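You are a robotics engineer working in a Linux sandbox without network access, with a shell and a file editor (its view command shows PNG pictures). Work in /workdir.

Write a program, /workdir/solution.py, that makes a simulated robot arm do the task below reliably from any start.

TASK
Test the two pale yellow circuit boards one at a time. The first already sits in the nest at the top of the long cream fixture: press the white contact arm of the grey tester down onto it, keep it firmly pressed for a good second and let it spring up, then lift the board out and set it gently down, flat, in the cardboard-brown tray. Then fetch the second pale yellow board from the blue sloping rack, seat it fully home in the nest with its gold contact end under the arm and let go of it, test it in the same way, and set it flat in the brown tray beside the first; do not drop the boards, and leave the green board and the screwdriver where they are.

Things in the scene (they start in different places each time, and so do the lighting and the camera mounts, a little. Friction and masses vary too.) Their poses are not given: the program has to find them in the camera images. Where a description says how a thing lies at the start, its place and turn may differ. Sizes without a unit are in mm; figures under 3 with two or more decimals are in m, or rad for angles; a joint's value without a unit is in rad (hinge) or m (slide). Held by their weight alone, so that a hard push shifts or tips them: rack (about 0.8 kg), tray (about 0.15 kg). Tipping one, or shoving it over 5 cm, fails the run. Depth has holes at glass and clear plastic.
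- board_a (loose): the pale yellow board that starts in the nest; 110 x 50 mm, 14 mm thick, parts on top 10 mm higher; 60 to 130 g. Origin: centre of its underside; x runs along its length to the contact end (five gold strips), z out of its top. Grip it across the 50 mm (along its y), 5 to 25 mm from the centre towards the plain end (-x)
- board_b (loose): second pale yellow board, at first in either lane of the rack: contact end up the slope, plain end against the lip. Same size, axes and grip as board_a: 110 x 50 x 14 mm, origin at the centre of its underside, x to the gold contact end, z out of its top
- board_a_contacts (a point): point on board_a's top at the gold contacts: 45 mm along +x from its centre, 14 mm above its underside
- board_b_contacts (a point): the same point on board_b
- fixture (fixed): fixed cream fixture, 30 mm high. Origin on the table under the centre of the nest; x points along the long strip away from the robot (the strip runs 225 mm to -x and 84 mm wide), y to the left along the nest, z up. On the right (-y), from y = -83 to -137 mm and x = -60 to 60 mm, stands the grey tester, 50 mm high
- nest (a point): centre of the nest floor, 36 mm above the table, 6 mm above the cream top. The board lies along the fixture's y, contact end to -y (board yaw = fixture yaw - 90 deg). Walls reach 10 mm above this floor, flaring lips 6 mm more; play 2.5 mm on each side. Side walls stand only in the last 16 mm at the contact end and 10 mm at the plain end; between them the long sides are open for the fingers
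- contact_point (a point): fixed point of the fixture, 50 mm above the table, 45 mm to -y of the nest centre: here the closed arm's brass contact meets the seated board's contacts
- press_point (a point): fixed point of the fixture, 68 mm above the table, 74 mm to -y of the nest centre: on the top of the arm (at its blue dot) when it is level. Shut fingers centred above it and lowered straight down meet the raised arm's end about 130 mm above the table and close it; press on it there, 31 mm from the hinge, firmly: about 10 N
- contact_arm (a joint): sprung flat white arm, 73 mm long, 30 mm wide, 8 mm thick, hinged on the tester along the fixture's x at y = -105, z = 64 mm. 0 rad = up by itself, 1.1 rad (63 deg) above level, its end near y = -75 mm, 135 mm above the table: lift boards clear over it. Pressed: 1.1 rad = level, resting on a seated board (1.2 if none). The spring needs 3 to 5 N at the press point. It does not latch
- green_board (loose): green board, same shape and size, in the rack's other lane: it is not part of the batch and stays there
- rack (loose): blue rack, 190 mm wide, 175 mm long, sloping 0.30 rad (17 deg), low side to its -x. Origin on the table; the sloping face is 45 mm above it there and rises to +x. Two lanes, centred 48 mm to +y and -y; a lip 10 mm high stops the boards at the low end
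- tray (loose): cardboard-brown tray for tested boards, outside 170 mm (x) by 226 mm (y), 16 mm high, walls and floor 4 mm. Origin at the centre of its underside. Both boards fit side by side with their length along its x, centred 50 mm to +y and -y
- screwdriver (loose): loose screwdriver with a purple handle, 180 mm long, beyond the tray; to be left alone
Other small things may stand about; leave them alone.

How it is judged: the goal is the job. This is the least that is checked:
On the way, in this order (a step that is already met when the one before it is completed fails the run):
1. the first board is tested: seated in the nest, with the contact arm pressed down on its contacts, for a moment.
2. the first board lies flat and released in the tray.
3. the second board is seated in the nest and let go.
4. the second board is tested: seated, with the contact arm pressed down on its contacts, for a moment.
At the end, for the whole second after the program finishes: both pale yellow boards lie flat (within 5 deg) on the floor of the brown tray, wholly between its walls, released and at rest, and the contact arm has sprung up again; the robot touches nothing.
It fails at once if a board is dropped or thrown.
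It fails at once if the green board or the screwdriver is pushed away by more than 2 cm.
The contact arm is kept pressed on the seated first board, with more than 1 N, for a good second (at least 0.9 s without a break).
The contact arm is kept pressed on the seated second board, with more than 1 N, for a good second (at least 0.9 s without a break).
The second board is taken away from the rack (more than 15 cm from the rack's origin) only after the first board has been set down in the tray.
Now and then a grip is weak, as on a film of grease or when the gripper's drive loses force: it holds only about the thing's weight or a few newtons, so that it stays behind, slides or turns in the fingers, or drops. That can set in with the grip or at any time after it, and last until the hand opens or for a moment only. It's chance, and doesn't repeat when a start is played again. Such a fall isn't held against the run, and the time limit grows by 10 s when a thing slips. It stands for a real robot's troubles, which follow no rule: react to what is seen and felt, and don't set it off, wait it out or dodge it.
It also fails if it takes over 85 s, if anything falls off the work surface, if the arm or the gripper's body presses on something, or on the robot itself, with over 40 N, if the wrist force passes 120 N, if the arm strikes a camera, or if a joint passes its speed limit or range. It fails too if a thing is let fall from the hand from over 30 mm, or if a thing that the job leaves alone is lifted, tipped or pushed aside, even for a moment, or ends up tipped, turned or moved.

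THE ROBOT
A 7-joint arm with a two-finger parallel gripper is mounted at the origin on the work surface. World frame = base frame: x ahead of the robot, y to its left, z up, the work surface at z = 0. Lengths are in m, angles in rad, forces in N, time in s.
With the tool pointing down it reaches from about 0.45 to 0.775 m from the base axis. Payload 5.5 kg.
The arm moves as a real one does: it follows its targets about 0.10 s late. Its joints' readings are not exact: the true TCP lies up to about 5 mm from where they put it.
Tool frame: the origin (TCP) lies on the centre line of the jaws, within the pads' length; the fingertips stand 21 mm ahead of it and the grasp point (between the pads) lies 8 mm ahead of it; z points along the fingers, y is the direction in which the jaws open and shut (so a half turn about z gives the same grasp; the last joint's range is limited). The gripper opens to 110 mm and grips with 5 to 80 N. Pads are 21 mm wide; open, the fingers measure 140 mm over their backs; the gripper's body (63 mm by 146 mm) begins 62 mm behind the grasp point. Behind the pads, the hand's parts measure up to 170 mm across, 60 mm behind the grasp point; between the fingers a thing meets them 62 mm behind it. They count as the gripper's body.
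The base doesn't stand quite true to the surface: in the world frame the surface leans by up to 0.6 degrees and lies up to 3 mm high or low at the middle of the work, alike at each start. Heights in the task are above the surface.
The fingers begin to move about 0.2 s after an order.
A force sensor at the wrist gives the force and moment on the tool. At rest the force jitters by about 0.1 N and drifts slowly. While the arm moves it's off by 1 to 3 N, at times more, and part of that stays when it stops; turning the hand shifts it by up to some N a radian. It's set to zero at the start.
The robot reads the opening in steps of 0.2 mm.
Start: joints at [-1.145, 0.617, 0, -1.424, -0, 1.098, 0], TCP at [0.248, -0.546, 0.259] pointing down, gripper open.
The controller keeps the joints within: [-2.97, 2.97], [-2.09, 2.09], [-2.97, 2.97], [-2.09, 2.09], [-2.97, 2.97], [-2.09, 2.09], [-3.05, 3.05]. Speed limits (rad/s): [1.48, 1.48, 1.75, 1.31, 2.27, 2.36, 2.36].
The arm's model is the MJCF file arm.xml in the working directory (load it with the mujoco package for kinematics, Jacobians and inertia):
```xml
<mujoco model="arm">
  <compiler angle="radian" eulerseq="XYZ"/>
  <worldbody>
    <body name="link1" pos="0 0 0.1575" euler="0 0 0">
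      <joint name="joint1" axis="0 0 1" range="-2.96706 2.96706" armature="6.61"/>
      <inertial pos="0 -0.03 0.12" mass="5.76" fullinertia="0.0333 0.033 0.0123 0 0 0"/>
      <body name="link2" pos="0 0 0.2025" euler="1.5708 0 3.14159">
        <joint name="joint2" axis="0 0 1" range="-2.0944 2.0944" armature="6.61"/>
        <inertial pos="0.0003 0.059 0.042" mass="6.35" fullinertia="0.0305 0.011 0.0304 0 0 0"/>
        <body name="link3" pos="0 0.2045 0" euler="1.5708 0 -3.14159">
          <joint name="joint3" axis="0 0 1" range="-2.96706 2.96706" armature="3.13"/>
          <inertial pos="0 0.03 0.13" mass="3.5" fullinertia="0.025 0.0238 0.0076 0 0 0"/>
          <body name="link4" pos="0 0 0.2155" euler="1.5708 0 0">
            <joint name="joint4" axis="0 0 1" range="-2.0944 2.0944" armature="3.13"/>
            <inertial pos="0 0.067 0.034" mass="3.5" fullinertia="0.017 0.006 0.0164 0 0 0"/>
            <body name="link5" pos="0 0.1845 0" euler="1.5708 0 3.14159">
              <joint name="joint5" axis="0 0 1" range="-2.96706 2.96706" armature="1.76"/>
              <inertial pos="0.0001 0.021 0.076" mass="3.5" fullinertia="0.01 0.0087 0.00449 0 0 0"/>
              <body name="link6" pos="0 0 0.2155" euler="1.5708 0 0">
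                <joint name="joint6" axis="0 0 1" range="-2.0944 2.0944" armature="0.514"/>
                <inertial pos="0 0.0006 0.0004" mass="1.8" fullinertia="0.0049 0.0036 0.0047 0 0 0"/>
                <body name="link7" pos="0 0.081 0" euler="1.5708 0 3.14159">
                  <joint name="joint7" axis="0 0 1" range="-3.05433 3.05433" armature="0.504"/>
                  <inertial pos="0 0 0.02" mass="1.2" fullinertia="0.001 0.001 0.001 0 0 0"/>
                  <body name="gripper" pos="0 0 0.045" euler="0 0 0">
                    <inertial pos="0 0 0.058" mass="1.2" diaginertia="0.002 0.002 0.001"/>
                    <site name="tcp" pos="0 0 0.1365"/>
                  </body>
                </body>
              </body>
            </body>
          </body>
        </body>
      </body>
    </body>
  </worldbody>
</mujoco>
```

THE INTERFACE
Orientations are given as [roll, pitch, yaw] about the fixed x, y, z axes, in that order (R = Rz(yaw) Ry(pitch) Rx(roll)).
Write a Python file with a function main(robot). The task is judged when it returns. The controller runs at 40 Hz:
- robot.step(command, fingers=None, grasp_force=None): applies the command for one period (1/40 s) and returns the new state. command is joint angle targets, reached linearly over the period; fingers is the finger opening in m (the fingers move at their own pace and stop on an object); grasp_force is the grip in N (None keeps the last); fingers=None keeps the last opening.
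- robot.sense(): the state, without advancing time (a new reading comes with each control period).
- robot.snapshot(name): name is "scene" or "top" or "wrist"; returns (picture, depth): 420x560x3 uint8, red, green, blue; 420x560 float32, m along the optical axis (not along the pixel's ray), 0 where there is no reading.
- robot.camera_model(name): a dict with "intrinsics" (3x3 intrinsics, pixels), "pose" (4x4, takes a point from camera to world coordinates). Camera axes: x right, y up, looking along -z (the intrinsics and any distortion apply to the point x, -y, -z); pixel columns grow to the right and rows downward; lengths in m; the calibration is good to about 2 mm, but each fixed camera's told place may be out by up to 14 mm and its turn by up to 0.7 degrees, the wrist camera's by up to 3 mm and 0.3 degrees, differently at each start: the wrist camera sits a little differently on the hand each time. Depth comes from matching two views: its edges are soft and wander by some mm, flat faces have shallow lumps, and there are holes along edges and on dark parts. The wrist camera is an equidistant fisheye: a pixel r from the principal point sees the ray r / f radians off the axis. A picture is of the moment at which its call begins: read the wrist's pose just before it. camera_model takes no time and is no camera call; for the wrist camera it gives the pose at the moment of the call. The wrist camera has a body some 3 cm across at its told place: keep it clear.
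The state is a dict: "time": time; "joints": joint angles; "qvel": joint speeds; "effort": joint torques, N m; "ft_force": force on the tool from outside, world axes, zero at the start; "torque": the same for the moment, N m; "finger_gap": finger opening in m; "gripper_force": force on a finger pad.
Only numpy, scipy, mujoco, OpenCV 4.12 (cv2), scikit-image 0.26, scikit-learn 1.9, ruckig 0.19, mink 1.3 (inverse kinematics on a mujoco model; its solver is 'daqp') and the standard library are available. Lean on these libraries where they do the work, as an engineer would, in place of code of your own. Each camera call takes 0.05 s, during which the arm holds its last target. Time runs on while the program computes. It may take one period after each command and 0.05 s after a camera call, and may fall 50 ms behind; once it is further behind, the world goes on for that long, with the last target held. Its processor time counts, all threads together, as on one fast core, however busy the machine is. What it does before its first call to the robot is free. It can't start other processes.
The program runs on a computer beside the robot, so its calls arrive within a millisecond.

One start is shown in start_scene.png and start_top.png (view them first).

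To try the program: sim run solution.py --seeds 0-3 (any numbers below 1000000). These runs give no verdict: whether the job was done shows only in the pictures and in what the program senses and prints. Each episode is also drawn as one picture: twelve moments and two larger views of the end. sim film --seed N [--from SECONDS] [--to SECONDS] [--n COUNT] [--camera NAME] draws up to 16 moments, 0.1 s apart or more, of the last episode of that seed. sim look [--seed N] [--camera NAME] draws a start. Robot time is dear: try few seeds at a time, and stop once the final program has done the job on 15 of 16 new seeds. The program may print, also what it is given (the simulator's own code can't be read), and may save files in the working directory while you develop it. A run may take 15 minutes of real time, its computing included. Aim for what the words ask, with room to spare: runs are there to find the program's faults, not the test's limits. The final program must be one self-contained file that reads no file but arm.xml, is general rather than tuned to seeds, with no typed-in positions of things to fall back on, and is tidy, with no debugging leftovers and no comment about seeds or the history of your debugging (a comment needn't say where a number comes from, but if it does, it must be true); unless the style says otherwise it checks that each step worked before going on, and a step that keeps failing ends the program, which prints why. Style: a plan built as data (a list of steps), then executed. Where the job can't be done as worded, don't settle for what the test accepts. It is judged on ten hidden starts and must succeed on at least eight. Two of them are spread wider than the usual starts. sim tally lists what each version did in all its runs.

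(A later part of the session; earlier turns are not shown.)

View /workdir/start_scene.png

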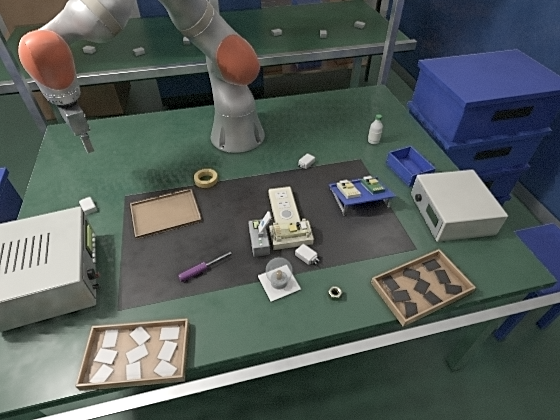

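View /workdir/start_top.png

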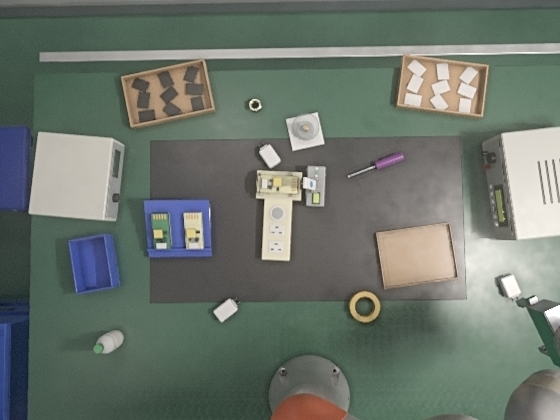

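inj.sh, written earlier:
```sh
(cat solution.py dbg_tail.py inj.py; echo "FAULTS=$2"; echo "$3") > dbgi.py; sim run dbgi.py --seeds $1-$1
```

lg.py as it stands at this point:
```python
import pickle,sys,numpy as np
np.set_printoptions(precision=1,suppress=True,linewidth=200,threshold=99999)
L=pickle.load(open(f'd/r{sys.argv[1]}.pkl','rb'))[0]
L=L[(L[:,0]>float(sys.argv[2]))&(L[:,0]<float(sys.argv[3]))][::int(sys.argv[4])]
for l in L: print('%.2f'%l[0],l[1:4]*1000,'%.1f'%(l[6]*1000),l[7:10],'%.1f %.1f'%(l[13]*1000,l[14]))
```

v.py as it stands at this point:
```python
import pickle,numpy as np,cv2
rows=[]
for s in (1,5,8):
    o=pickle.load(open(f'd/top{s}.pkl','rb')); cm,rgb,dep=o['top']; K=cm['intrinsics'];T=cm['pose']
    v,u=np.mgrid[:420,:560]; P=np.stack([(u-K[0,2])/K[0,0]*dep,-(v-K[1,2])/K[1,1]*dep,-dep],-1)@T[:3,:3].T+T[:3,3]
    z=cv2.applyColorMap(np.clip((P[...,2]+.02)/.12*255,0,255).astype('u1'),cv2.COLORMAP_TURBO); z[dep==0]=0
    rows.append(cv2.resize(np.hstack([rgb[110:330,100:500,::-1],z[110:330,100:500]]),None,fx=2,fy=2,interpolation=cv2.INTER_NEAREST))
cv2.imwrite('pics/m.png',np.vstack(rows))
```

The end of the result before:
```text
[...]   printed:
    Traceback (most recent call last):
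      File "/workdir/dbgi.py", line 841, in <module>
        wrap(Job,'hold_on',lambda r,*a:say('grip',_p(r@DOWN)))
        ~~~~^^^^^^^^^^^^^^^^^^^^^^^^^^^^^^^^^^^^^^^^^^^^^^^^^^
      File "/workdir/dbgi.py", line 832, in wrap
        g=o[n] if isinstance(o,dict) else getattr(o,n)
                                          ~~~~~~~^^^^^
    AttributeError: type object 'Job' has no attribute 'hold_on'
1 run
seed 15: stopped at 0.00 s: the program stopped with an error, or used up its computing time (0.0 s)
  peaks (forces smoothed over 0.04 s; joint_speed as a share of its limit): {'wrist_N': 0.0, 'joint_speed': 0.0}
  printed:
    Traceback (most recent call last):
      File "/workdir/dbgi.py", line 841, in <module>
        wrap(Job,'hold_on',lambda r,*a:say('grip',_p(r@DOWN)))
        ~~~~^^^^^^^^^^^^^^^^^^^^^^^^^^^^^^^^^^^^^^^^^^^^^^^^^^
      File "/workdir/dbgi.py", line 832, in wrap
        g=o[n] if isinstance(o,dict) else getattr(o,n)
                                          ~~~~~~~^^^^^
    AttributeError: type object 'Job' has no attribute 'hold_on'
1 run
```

```bash
cd /workdir; sed -i "s/wrap(Job,'hold_on'.*/wrap(Job,'see_grip',lambda r,*a:say('grip',None if r is None else _p(r@DOWN)))/" dbg_tail.py;  bash inj.sh 14 "{1:(2.1,.058,.3)}" && bash inj.sh 15 "{1:(1.2,.0503,.15),2:(2.3,.058,.3)}"; grep -hE "choose|grip" $(ls -t d/r*.txt|head -2)
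```

```text
seed 14: stopped at 4.06 s: the program stopped with an error, or used up its computing time (4.06 s, 0.26 s of it while the program computed)
  peaks (forces smoothed over 0.04 s; joint_speed as a share of its limit): {'wrist_N': 4.31, 'joint_speed': 0.69}
  printed:
    Traceback (most recent call last):
      File "/workdir/dbgi.py", line 854, in main
        try: _main(R(robot))
             ~~~~~^^^^^^^^^^
      File "/workdir/dbgi.py", line 817, in main
        action(job, *arguments)
        ~~~~~~^^^^^^^^^^^^^^^^^
      File "/workdir/dbgi.py", line 719, in measure_nest
        if not (self.spot(board, cloud, 0.02) and self.lies_in(board, "nest")):
                                                  ~~~~~~~~~~~~^^^^^^^^^^^^^^^
      File "/workdir/dbgi.py", line 834, in w
        r=g(*a,**k); f(r,*a); return r
                     ~^^^^^^
      File "/workdir/dbgi.py", line 844, in <lambda>
        wrap(Job,'lies_in',lambda r,s,b,p:say('lies',b,p,r,_p(inv(s.place(p))@s.boards[b])))
                                                                  ^^^^^^^
    AttributeError: 'Job' object has no attribute 'place'
    tag 463593
seed 14 drawn, picture: /workdir/pics/film_28_14.png
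1 run
seed 15: stopped at 3.82 s: the program stopped with an error, or used up its computing time (3.82 s, 0.24 s of it while the program computed)
  peaks (forces smoothed over 0.04 s; joint_speed as a share of its limit): {'wrist_N': 3.93, 'joint_speed': 0.69}
  printed:
    Traceback (most recent call last):
      File "/workdir/dbgi.py", line 854, in main
        try: _main(R(robot))
             ~~~~~^^^^^^^^^^
      File "/workdir/dbgi.py", line 817, in main
        action(job, *arguments)
        ~~~~~~^^^^^^^^^^^^^^^^^
      File "/workdir/dbgi.py", line 719, in measure_nest
        if not (self.spot(board, cloud, 0.02) and self.lies_in(board, "nest")):
                                                  ~~~~~~~~~~~~^^^^^^^^^^^^^^^
      File "/workdir/dbgi.py", line 834, in w
        r=g(*a,**k); f(r,*a); return r
                     ~^^^^^^
      File "/workdir/dbgi.py", line 844, in <lambda>
        wrap(Job,'lies_in',lambda r,s,b,p:say('lies',b,p,r,_p(inv(s.place(p))@s.boards[b])))
                                                                  ^^^^^^^
    AttributeError: 'Job' object has no attribute 'place'
    tag 445361
seed 15 drawn, picture: /workdir/pics/film_29_15.png
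1 run
```

```bash
cd /workdir; sed -i "s/s.place(p)/s.goal(b,p)/" dbg_tail.py;  bash inj.sh 14 "{1:(2.1,.058,.3)}" | tee o; grep -q Trace o || bash inj.sh 15 "{1:(1.2,.0503,.15),2:(2.3,.058,.3)}"; grep -hE "choose|grip" $(ls -t d/r*.txt|head -2)
```

```text
seed 14: ran (90.18 s, 0.56 s of it while the program computed)
  peaks (forces smoothed over 0.04 s; joint_speed as a share of its limit): {'wrist_N': 17.61, 'joint_speed': 0.7}
  printed:
    18.6 INJECT (2.1, 0.058, 0.3)
    20.0 transfer(A, tray), try 1: board A slipped on the way
    30.3 transfer(A, tray), try 2: board A slipped on the way
    47.5 transfer(B, nest), try 1: board B slipped on the way
    88.9 Both boards are tested and lie in the tray.
    tag 463593
seed 14 drawn, picture: /workdir/pics/film_30_14.png
1 run
seed 15: ran (74.13 s, 0.63 s of it while the program computed)
  peaks (forces smoothed over 0.04 s; joint_speed as a share of its limit): {'wrist_N': 13.88, 'joint_speed': 0.7}
  printed:
    17.6 INJECT (1.2, 0.0503, 0.15)
    18.1 transfer(A, tray), try 1: board A slipped on the way
    24.2 INJECT (2.3, 0.058, 0.3)
    25.0 transfer(A, tray), try 2: board A slipped on the way
    72.8 Both boards are tested and lie in the tray.
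    tag 445361
seed 15 drawn, picture: /workdir/pics/film_31_15.png
1 run
13.4 choose [-8.  0. 23.][-0.  0.  0.] 0.072
17.4 grip [-8.4  0.5 22.1][-0.2 -0.1 -0. ]
18.1 grip None
18.9 choose [-24.   0.  23.][-0.  0.  0.] 0.072
22.8 grip [-23.6   0.2  22.4][-0.1 -0.2 -1. ]
25.0 grip None
26.0 choose [-24.   0.  23.][-0.  0.  0.] 0.072
30.2 grip [-23.6   0.5  22. ][-0.  -0.4 -0.8]
32.0 grip [-23.6   0.2  22. ][ 0.  -0.4 -0.6]
33.2 grip [-23.6   0.4  22. ][-0.2 -0.4 -0.9]
39.6 choose [-8.  0. 23.][-0.  0.  0.] 0.072
44.1 grip [-10.3   0.5  22.6][ 0.  -0.2 -0. ]
46.4 grip [-10.5   0.7  22.7][ 0.1 -0.1 -0.4]
47.5 grip [-10.4   0.4  22.6][ 0.1 -0.2 -0.4]
61.1 choose [-8.  0. 23.][-0.  0.  0.] 0.072
65.0 grip [-8.2  0.2 22.1][ 0.1 -0.  -0.2]
67.2 grip [-8.3  0.5 22.1][-0.1  0.  -0. ]
68.3 grip [-8.3  0.5 22.2][-0.2 -0.  -0.2]
13.4 choose [-8.  0. 23.][-0.  0.  0.] 0.072
17.4 grip [-8.6  0.7 22.9][-0.1 -0.1  0.4]
20.0 grip None
22.4 choose [-16.   0.  23.][-0.  0.  0.] 0.072
26.6 grip [-16.4   0.6  22.9][-0.2 -0.1 -0.7]
29.1 grip [-17.7   0.4  26.1][ 0.5 -5.2 -0.3]
30.3 grip None
39.6 choose [-24.   0.  23.][-0.  0.  0.] 0.072
43.9 grip [-25.9   0.7  23.4][-0.1 -0.1 -1.2]
46.5 grip [-25.9   0.8  23.4][ 0.  -0.1 -1. ]
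47.5 grip None
55.4 choose [-24.   0.  23.][-0.  0.  0.] 0.072
59.6 grip [-23.5   1.   23. ][-0.  -0.1 -1.1]
62.0 grip [-23.5   0.8  22.9][-0.2 -0.2 -0.8]
63.0 grip [-23.4   0.2  22.9][ 0.2 -0.1 -0.3]
76.6 choose [-8.  0. 23.][-0.  0.  0.] 0.072
80.5 grip [-9.1  0.9 22.9][-0.2 -0.   0.4]
83.0 grip [-9.2  0.5 23. ][-0.1 -0.1  0.3]
84.2 grip [-9.2  0.4 23. ][ 0.1 -0.   0.6]
```

```bash
cd /workdir; sed -n '/^20.0/,/^56/p' d/r463593.txt | head -50; python lg.py 463593 27.5 31 4; python lg.py 463593 45.5 55 6; cat > sh.py <<'E'
import pickle,sys,cv2,numpy as np
SH=pickle.load(open(f'd/r{sys.argv[1]}.pkl','rb'))[1]
I=[cv2.putText(s[3][...,::-1].copy(),'%.1f'%s[0],(5,25),0,.8,(0,255,255),2) for s in SH if float(sys.argv[2])<s[0]<float(sys.argv[3])][:12]
I+=[I[0]*0]*(-len(I)%3);cv2.imwrite('pics/m.png',np.vstack([np.hstack(I[i:i+3]) for i in range(0,len(I),3)]))
E
python sh.py 463593 20 56
```

View /workdir/pics/m.png

```text
20.0 grip None
20.0 transfer(A, tray), try 1: board A slipped on the way
21.4   score 0.00 [ 599.4 -243.6  167.1][   0.7    0.3 -148.4]
21.4   score 0.98 [ 550.  -177.4    3.6][   0.3   -0.3 -131.5]
22.4   score 0.99 [ 550.8 -177.3    3.1][   0.1   -0.2 -131.3]
22.4 lies A tray False [  53.8 -231.6   -4.6][-0.3 -0.4 49.3]
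22.4 choose [-16.   0.  23.][-0.  0.  0.] 0.072
26.6   score 0.93 [ 550.4 -177.1   31.2][   0.3   -0.1 -130.5]
26.6 grip [-16.4   0.6  22.9][-0.2 -0.1 -0.7]
29.1   score 0.99 [ 623.3 -409.4  162.3][ -0.5   5.4 179. ]
29.1 grip [-17.7   0.4  26.1][ 0.5 -5.2 -0.3]
30.3   score 0.77 [ 602.  -409.    43.6][  0.3   0.4 179.3]
30.3   score 0.77 [ 602.  -409.1   43.6][  0.2   0.3 179.3]
30.3 grip None
30.3 transfer(A, tray), try 2: board A slipped on the way
35.4 lower [ 0.  -0.   2.6]
37.4   score 0.99 [ 593.6 -408.5    8.8][  0.2   0.1 179. ]
37.4 lies A tray True [ 8.7 -0.8  0.2][ 0.  -0.3 -0.5]
39.6 search [413.5 409.4   0. ][ 0.  0. -8.] 0.79
39.6   score 0.98 [394.3 376.5  45.4][ -0.6 -17.9  -7.5]
39.6 lies B nest False [-414.3 -243.1    8.8][ -0.4 -17.7 103.9]
39.6 choose [-24.   0.  23.][-0.  0.  0.] 0.072
43.9   score 0.85 [387.6 377.5  72.2][ -0.9 -17.8  -6.2]
43.9 grip [-25.9   0.7  23.4][-0.1 -0.1 -1.2]
46.5   score 0.99 [475.9 -79.5 166.7][   0.1   -0.1 -111.7]
46.5 grip [-25.9   0.8  23.4][ 0.  -0.1 -1. ]
47.5   score 0.79 [468.6 -98.   73.2][   0.2   -0.  -111.3]
47.5   score 0.79 [468.6 -98.   73.2][   0.2   -0.2 -111.6]
47.5 grip None
47.5 transfer(B, nest), try 1: board B slipped on the way
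53.4 lower [ 0.  -0.   0.2]
55.4   score 0.99 [ 584.5 -323.4    8.4][  0.1   0.1 179.9]
55.4 lies B nest False [167.2 190.  -30.8][ -0.   -0.1 -68.6]
55.4 choose [-24.   0.  23.][-0.  0.  0.] 0.072
59.6   score 0.87 [ 584.9 -322.7   36.3][   0.2    0.2 -179. ]
59.6 grip [-23.5   1.   23. ][-0.  -0.1 -1.1]
62.0   score 0.99 [476.2 -79.4 167.1][   0.3   -0.  -111.8]
62.0 grip [-23.5   0.8  22.9][-0.2 -0.2 -0.8]
63.0   score 0.80 [468.9 -98.1  73.2][  -0.2   -0.2 -111.9]
63.0 grip [-23.4   0.2  22.9][ 0.2 -0.1 -0.3]
66.2 lower [ 0.  -0.  -0.5]
67.1   score 1.00 [467.8 -97.8  38.2][   0.1   -0.4 -111.2]
67.1 lies B nest True [ 0.1 -1.  -0. ][-0.1 -0.3  0.2]
76.6   score 0.99 [466.9 -96.1  37.9][   0.1   -0.3 -111.4]
76.6 lies B nest True [-1.1 -2.4 -0.3][-0.1 -0.2  0.1]
76.6 lies B tray False [ 138.2 -226.9   30.9][-0.3 -0.3 69.2]
76.6 choose [-8.  0. 23.][-0.  0.  0.] 0.072
80.5   score 0.94 [465.7 -96.7  66. ][   0.3   -0.3 -111.8]
80.5 grip [-9.1  0.9 22.9][-0.2 -0.   0.4]
83.0   score 0.99 [ 623.1 -325.   166.9][  0.    0.4 179.6]
27.51 [ 561.7 -165.1  185.7] 189.9 [0.3 0.3 1.1] 49.7 39.9
27.61 [ 561.6 -165.1  189.5] 190.0 [ 0.6  0.2 -0.4] 49.7 39.9
27.71 [ 560.8 -165.9  189.9] 190.0 [ 0.6  1.7 -1. ] 49.7 39.9
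27.81 [ 557.9 -172.9  190. ] 190.0 [-1.4  1.9 -1.3] 49.7 39.9
27.91 [ 557.8 -187.   190. ] 190.0 [-1.8  1.9 -1.6] 49.7 39.9
28.01 [ 566.2 -205.5  190. ] 190.0 [-1.4  1.2 -1.6] 49.7 39.9
28.11 [ 582.8 -228.   190. ] 190.0 [-0.1  0.1 -0.6] 49.7 39.9
28.21 [ 601.8 -252.8  190. ] 190.0 [ 0.3  1.2 -1.7] 49.7 39.9
28.31 [ 619.4 -278.5  190. ] 190.0 [ 0.5  1.  -0.9] 49.7 39.9
28.41 [ 634.8 -304.6  190. ] 190.0 [-0.  -0.1 -1.5] 49.7 39.9
28.51 [ 647.8 -330.9  190. ] 190.0 [ 1.5 -0.2 -0.9] 49.7 39.9
28.61 [ 656.7 -356.3  189.9] 190.0 [ 1.7 -0.9 -1.6] 49.7 39.9
28.71 [ 657.9 -378.4  189.9] 190.0 [ 1.8 -0.4 -0.7] 50.0 8.9
28.81 [ 651.1 -396.2  189.9] 190.0 [ 0.8 -1.3 -0.4] 49.7 40.0
28.91 [ 641.9 -407.3  189.8] 190.0 [-1.4 -2.7 -0.7] 49.7 40.0
29.01 [ 638.8 -410.2  189.8] 190.0 [-0.2 -0.8 -1.2] 49.7 40.0
29.11 [ 638.5 -410.4  189.9] 190.0 [ 0.2 -0.  -1. ] 49.7 40.0
29.26 [ 638.5 -410.3  189.9] 189.4 [ 0.2  0.1 -0.7] 49.7 40.0
29.36 [ 638.3 -410.3  188.6] 183.1 [-0.   0.3  0.5] 49.7 40.0
29.46 [ 637.2 -410.4  180.9] 167.1 [ 0.5 -0.5  1.5] 49.7 40.0
29.56 [ 634.5 -410.4  164.1] 143.7 [ 0.3 -0.3  0.9] 49.7 40.0
29.66 [ 630.9 -410.2  141. ] 119.0 [ 0.   0.8 -0.3] 49.7 40.0
29.76 [ 627.  -410.1  116.5] 95.2 [ 0.2  0.2 -1.6] 49.7 40.0
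29.86 [ 623.3 -409.9   93.6] 78.1 [-0.2  0.2 -2.2] 49.7 40.0
29.96 [ 620.7 -409.7   77.8] 70.7 [-0.3 -0.4 -3.3] 49.7 40.0
30.06 [ 619.6 -409.7   71. ] 69.8 [ 0.3  0.4 -2.7] 49.7 40.0
30.16 [ 619.5 -409.8   69.8] 69.8 [ 0.4  0.1 -1.2] 49.7 40.0
30.26 [ 619.5 -409.8   69.8] 69.8 [ 0.1  0.  -1.2] 49.7 40.0
30.46 [ 619.5 -409.8   69.9] 71.2 [ 0.2  0.1 -1.5] 49.7 40.0
30.56 [ 619.4 -409.7   72.3] 79.9 [ 0.4 -0.2 -3.1] 49.7 40.0
30.66 [ 619.3 -409.7   82.3] 98.5 [ 0.8 -0.2 -3.5] 49.7 40.0
30.76 [ 619.4 -409.7  101.4] 123.0 [ 0.8 -0.1 -2.9] 49.7 40.0
30.86 [ 619.6 -409.8  125.5] 147.9 [-0.6 -0.  -1.3] 49.7 40.0
30.96 [ 619.7 -409.9  150.3] 170.7 [ 0.6  0.3 -0.2] 49.7 40.0
45.52 [467.4 186.6 190. ] 190.0 [ 0.6  0.9 -0.7] 49.7 39.9
45.67 [485.3 118.8 190. ] 190.0 [ 1.4 -0.2 -1. ] 49.7 39.9
45.83 [493.9  50.4 190. ] 190.0 [ 2.   0.4 -0.2] 49.7 39.9
45.98 [493.5 -10.6 190. ] 190.0 [ 0.5 -2.4 -0.1] 49.7 39.9
46.12 [489.  -45.7 190. ] 190.0 [ 0.4 -2.3 -0.3] 49.7 39.9
46.27 [486.4 -55.1 190. ] 190.0 [ 0.1 -0.9 -0.6] 49.7 39.9
46.42 [486.2 -55.6 190. ] 190.0 [ 0.2  0.1 -1. ] 49.7 39.9
46.62 [486.2 -55.6 189.7] 187.5 [0.3 0.4 0.1] 49.7 39.9
46.77 [485.6 -57.4 180.8] 167.3 [0.2 0.  2. ] 49.7 39.9
46.92 [483.6 -62.9 153.2] 132.0 [0.2 0.  0.5] 49.7 39.9
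47.08 [480.7 -69.5 119.4] 104.2 [-0.4 -0.  -3.2] 49.7 39.9
47.23 [478.9 -73.3 100.1] 96.6 [-0.2 -0.2 -2.4] 49.7 39.9
47.38 [478.7 -74.   96.6] 96.6 [ 0.3  0.  -0.9] 49.7 39.9
47.63 [478.8 -74.   96.5] 96.7 [ 0.2  0.  -0.6] 49.7 39.9
47.78 [478.7 -74.   99.2] 106.7 [-0.  -0.2 -2.4] 49.7 39.9
47.93 [478.7 -74.  117.8] 137.2 [ 0.1 -0.1 -2.7] 49.7 39.9
48.08 [478.9 -74.1 152. ] 172.0 [-0.  -0.3 -0.7] 49.7 39.9
48.23 [479.1 -74.1 180.2] 188.7 [0.2 0.2 2. ] 49.7 39.9
48.38 [479.  -74.1 189.4] 190.0 [0.  0.1 0. ] 49.7 39.9
48.53 [477.8 -77.1 190. ] 190.0 [ 0.   2.2 -0.3] 49.7 39.9
48.68 [481.  -95.9 190. ] 190.0 [-1.9  1.5 -0.7] 49.7 39.9
48.83 [ 505.1 -125.2  190.1] 190.0 [-1.7  1.4  0.5] 49.7 39.9
48.98 [ 543.2 -161.8  190. ] 190.0 [ 1.1 -0.5 -0.4] 49.7 39.9
49.13 [ 579.1 -202.3  190. ] 190.0 [ 1.6  0.5 -0.5] 49.7 39.9
49.28 [ 609.1 -245.2  190. ] 190.0 [ 2.1  0.  -1.2] 49.7 39.9
49.43 [ 623.4 -285.4  189.9] 190.0 [ 2.9  0.3 -0.5] 49.7 39.9
49.58 [ 617.  -315.5  189.9] 190.0 [ 0.5 -2.5 -1.1] 49.7 39.9
49.73 [ 611.2 -324.2  189.9] 190.0 [ 0.1 -0.6 -0.9] 49.7 39.9
49.93 [ 610.9 -324.4  190. ] 190.0 [-0.   0.2 -1.1] 49.7 39.9
50.08 [ 611.  -324.5  188.5] 183.0 [0.1 0.  1. ] 49.7 39.9
50.23 [ 611.2 -324.5  173.3] 155.5 [0.8 0.5 1.2] 49.7 39.9
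50.38 [ 611.2 -324.5  140.4] 118.1 [ 1.4  0.1 -0.6] 49.7 39.9
50.53 [ 611.1 -324.5  103.1] 81.6 [ 0.4  0.4 -1.5] 49.7 39.9
50.68 [ 610.8 -324.3   71.1] 59.7 [ 0.1  0.3 -3.3] 49.7 39.9
50.83 [ 610.7 -324.3   57.7] 56.5 [ 0.1 -0.1 -2.1] 49.7 39.9
50.98 [ 610.9 -324.4   56.2] 54.3 [ 0.2  0.1 -0.5] 50.0 8.0
51.13 [ 611.  -324.4   51.8] 48.3 [ 0.2  0.1 -0.7] 50.0 8.0
51.28 [ 610.9 -324.4   45.9] 42.3 [ 0.2 -0.  -0.6] 50.0 8.0
51.43 [ 610.9 -324.4   39.9] 36.9 [-0.1 -0.  -1. ] 50.0 8.0
51.58 [ 610.9 -324.4   36.6] 36.5 [ 0.3 -0.2 -1.3] 50.0 8.0
51.73 [ 610.9 -324.4   36.4] 36.4 [ 0.1  0.1 -0.6] 50.0 8.0
51.88 [ 610.9 -324.4   36.4] 36.5 [ 0.1 -0.  -0.9] 50.0 8.0
52.03 [ 610.9 -324.4   36.2] 35.6 [ 0.2  0.1 -0.8] 50.0 8.0
52.18 [ 610.9 -324.4   35. ] 34.4 [ 0.   0.2 -0.9] 50.0 8.0
52.33 [ 610.9 -324.4   34. ] 33.7 [ 0.1 -0.1 -0.8] 50.0 8.0
52.48 [ 610.9 -324.4   33.5] 33.3 [ 0.1 -0.1 -0.5] 50.0 8.0
52.63 [ 610.9 -324.4   33. ] 32.8 [-0.1  0.2 -0.7] 50.0 8.0
52.78 [ 610.9 -324.4   32.6] 32.4 [ 0.1  0.1 -0.8] 50.0 8.0
52.93 [ 610.9 -324.4   32.2] 31.9 [ 0.5 -0.3 -0.5] 50.0 8.0
53.08 [ 611.  -324.4   31.9] 31.7 [-1.1  0.7  6.3] 49.7 39.9
53.23 [ 611.  -324.4   31.9] 31.7 [-1.6  0.9  6.7] 49.7 39.9
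53.38 [ 610.9 -324.4   31.7] 31.7 [-0.1 -0.  -0.1] 59.0 0.0
53.53 [ 610.8 -324.4   32.4] 36.2 [-0.1  0.1 -1.1] 60.0 0.0
53.68 [ 610.7 -324.3   44.3] 60.4 [ 0.2  0.1 -2.6] 60.0 0.0
53.83 [ 610.9 -324.4   75.1] 97.3 [-0.1 -0.3 -1. ] 60.0 0.0
53.98 [ 611.  -324.5  112.4] 134.8 [-0.2  0.5  0.2] 60.0 0.0
54.13 [ 611.  -324.5  149.7] 170.2 [-0.6 -0.2  0.6] 60.0 0.0
54.28 [ 611.2 -324.5  179.2] 188.3 [-0.   0.5  1.7] 60.0 0.0
54.43 [ 611.1 -324.5  189.4] 190.0 [-0.1  0.1  0.8] 60.0 0.0
54.58 [ 611.2 -324.7  190. ] 190.0 [ 0.6 -0.3 -0.1] 60.0 0.0
54.73 [ 607.7 -323.3  189.9] 190.0 [ 1.5 -0.4 -0.9] 95.2 0.0
54.88 [ 589.4 -313.9  190. ] 190.0 [ 0.1  0.  -0.1] 109.5 0.0
```

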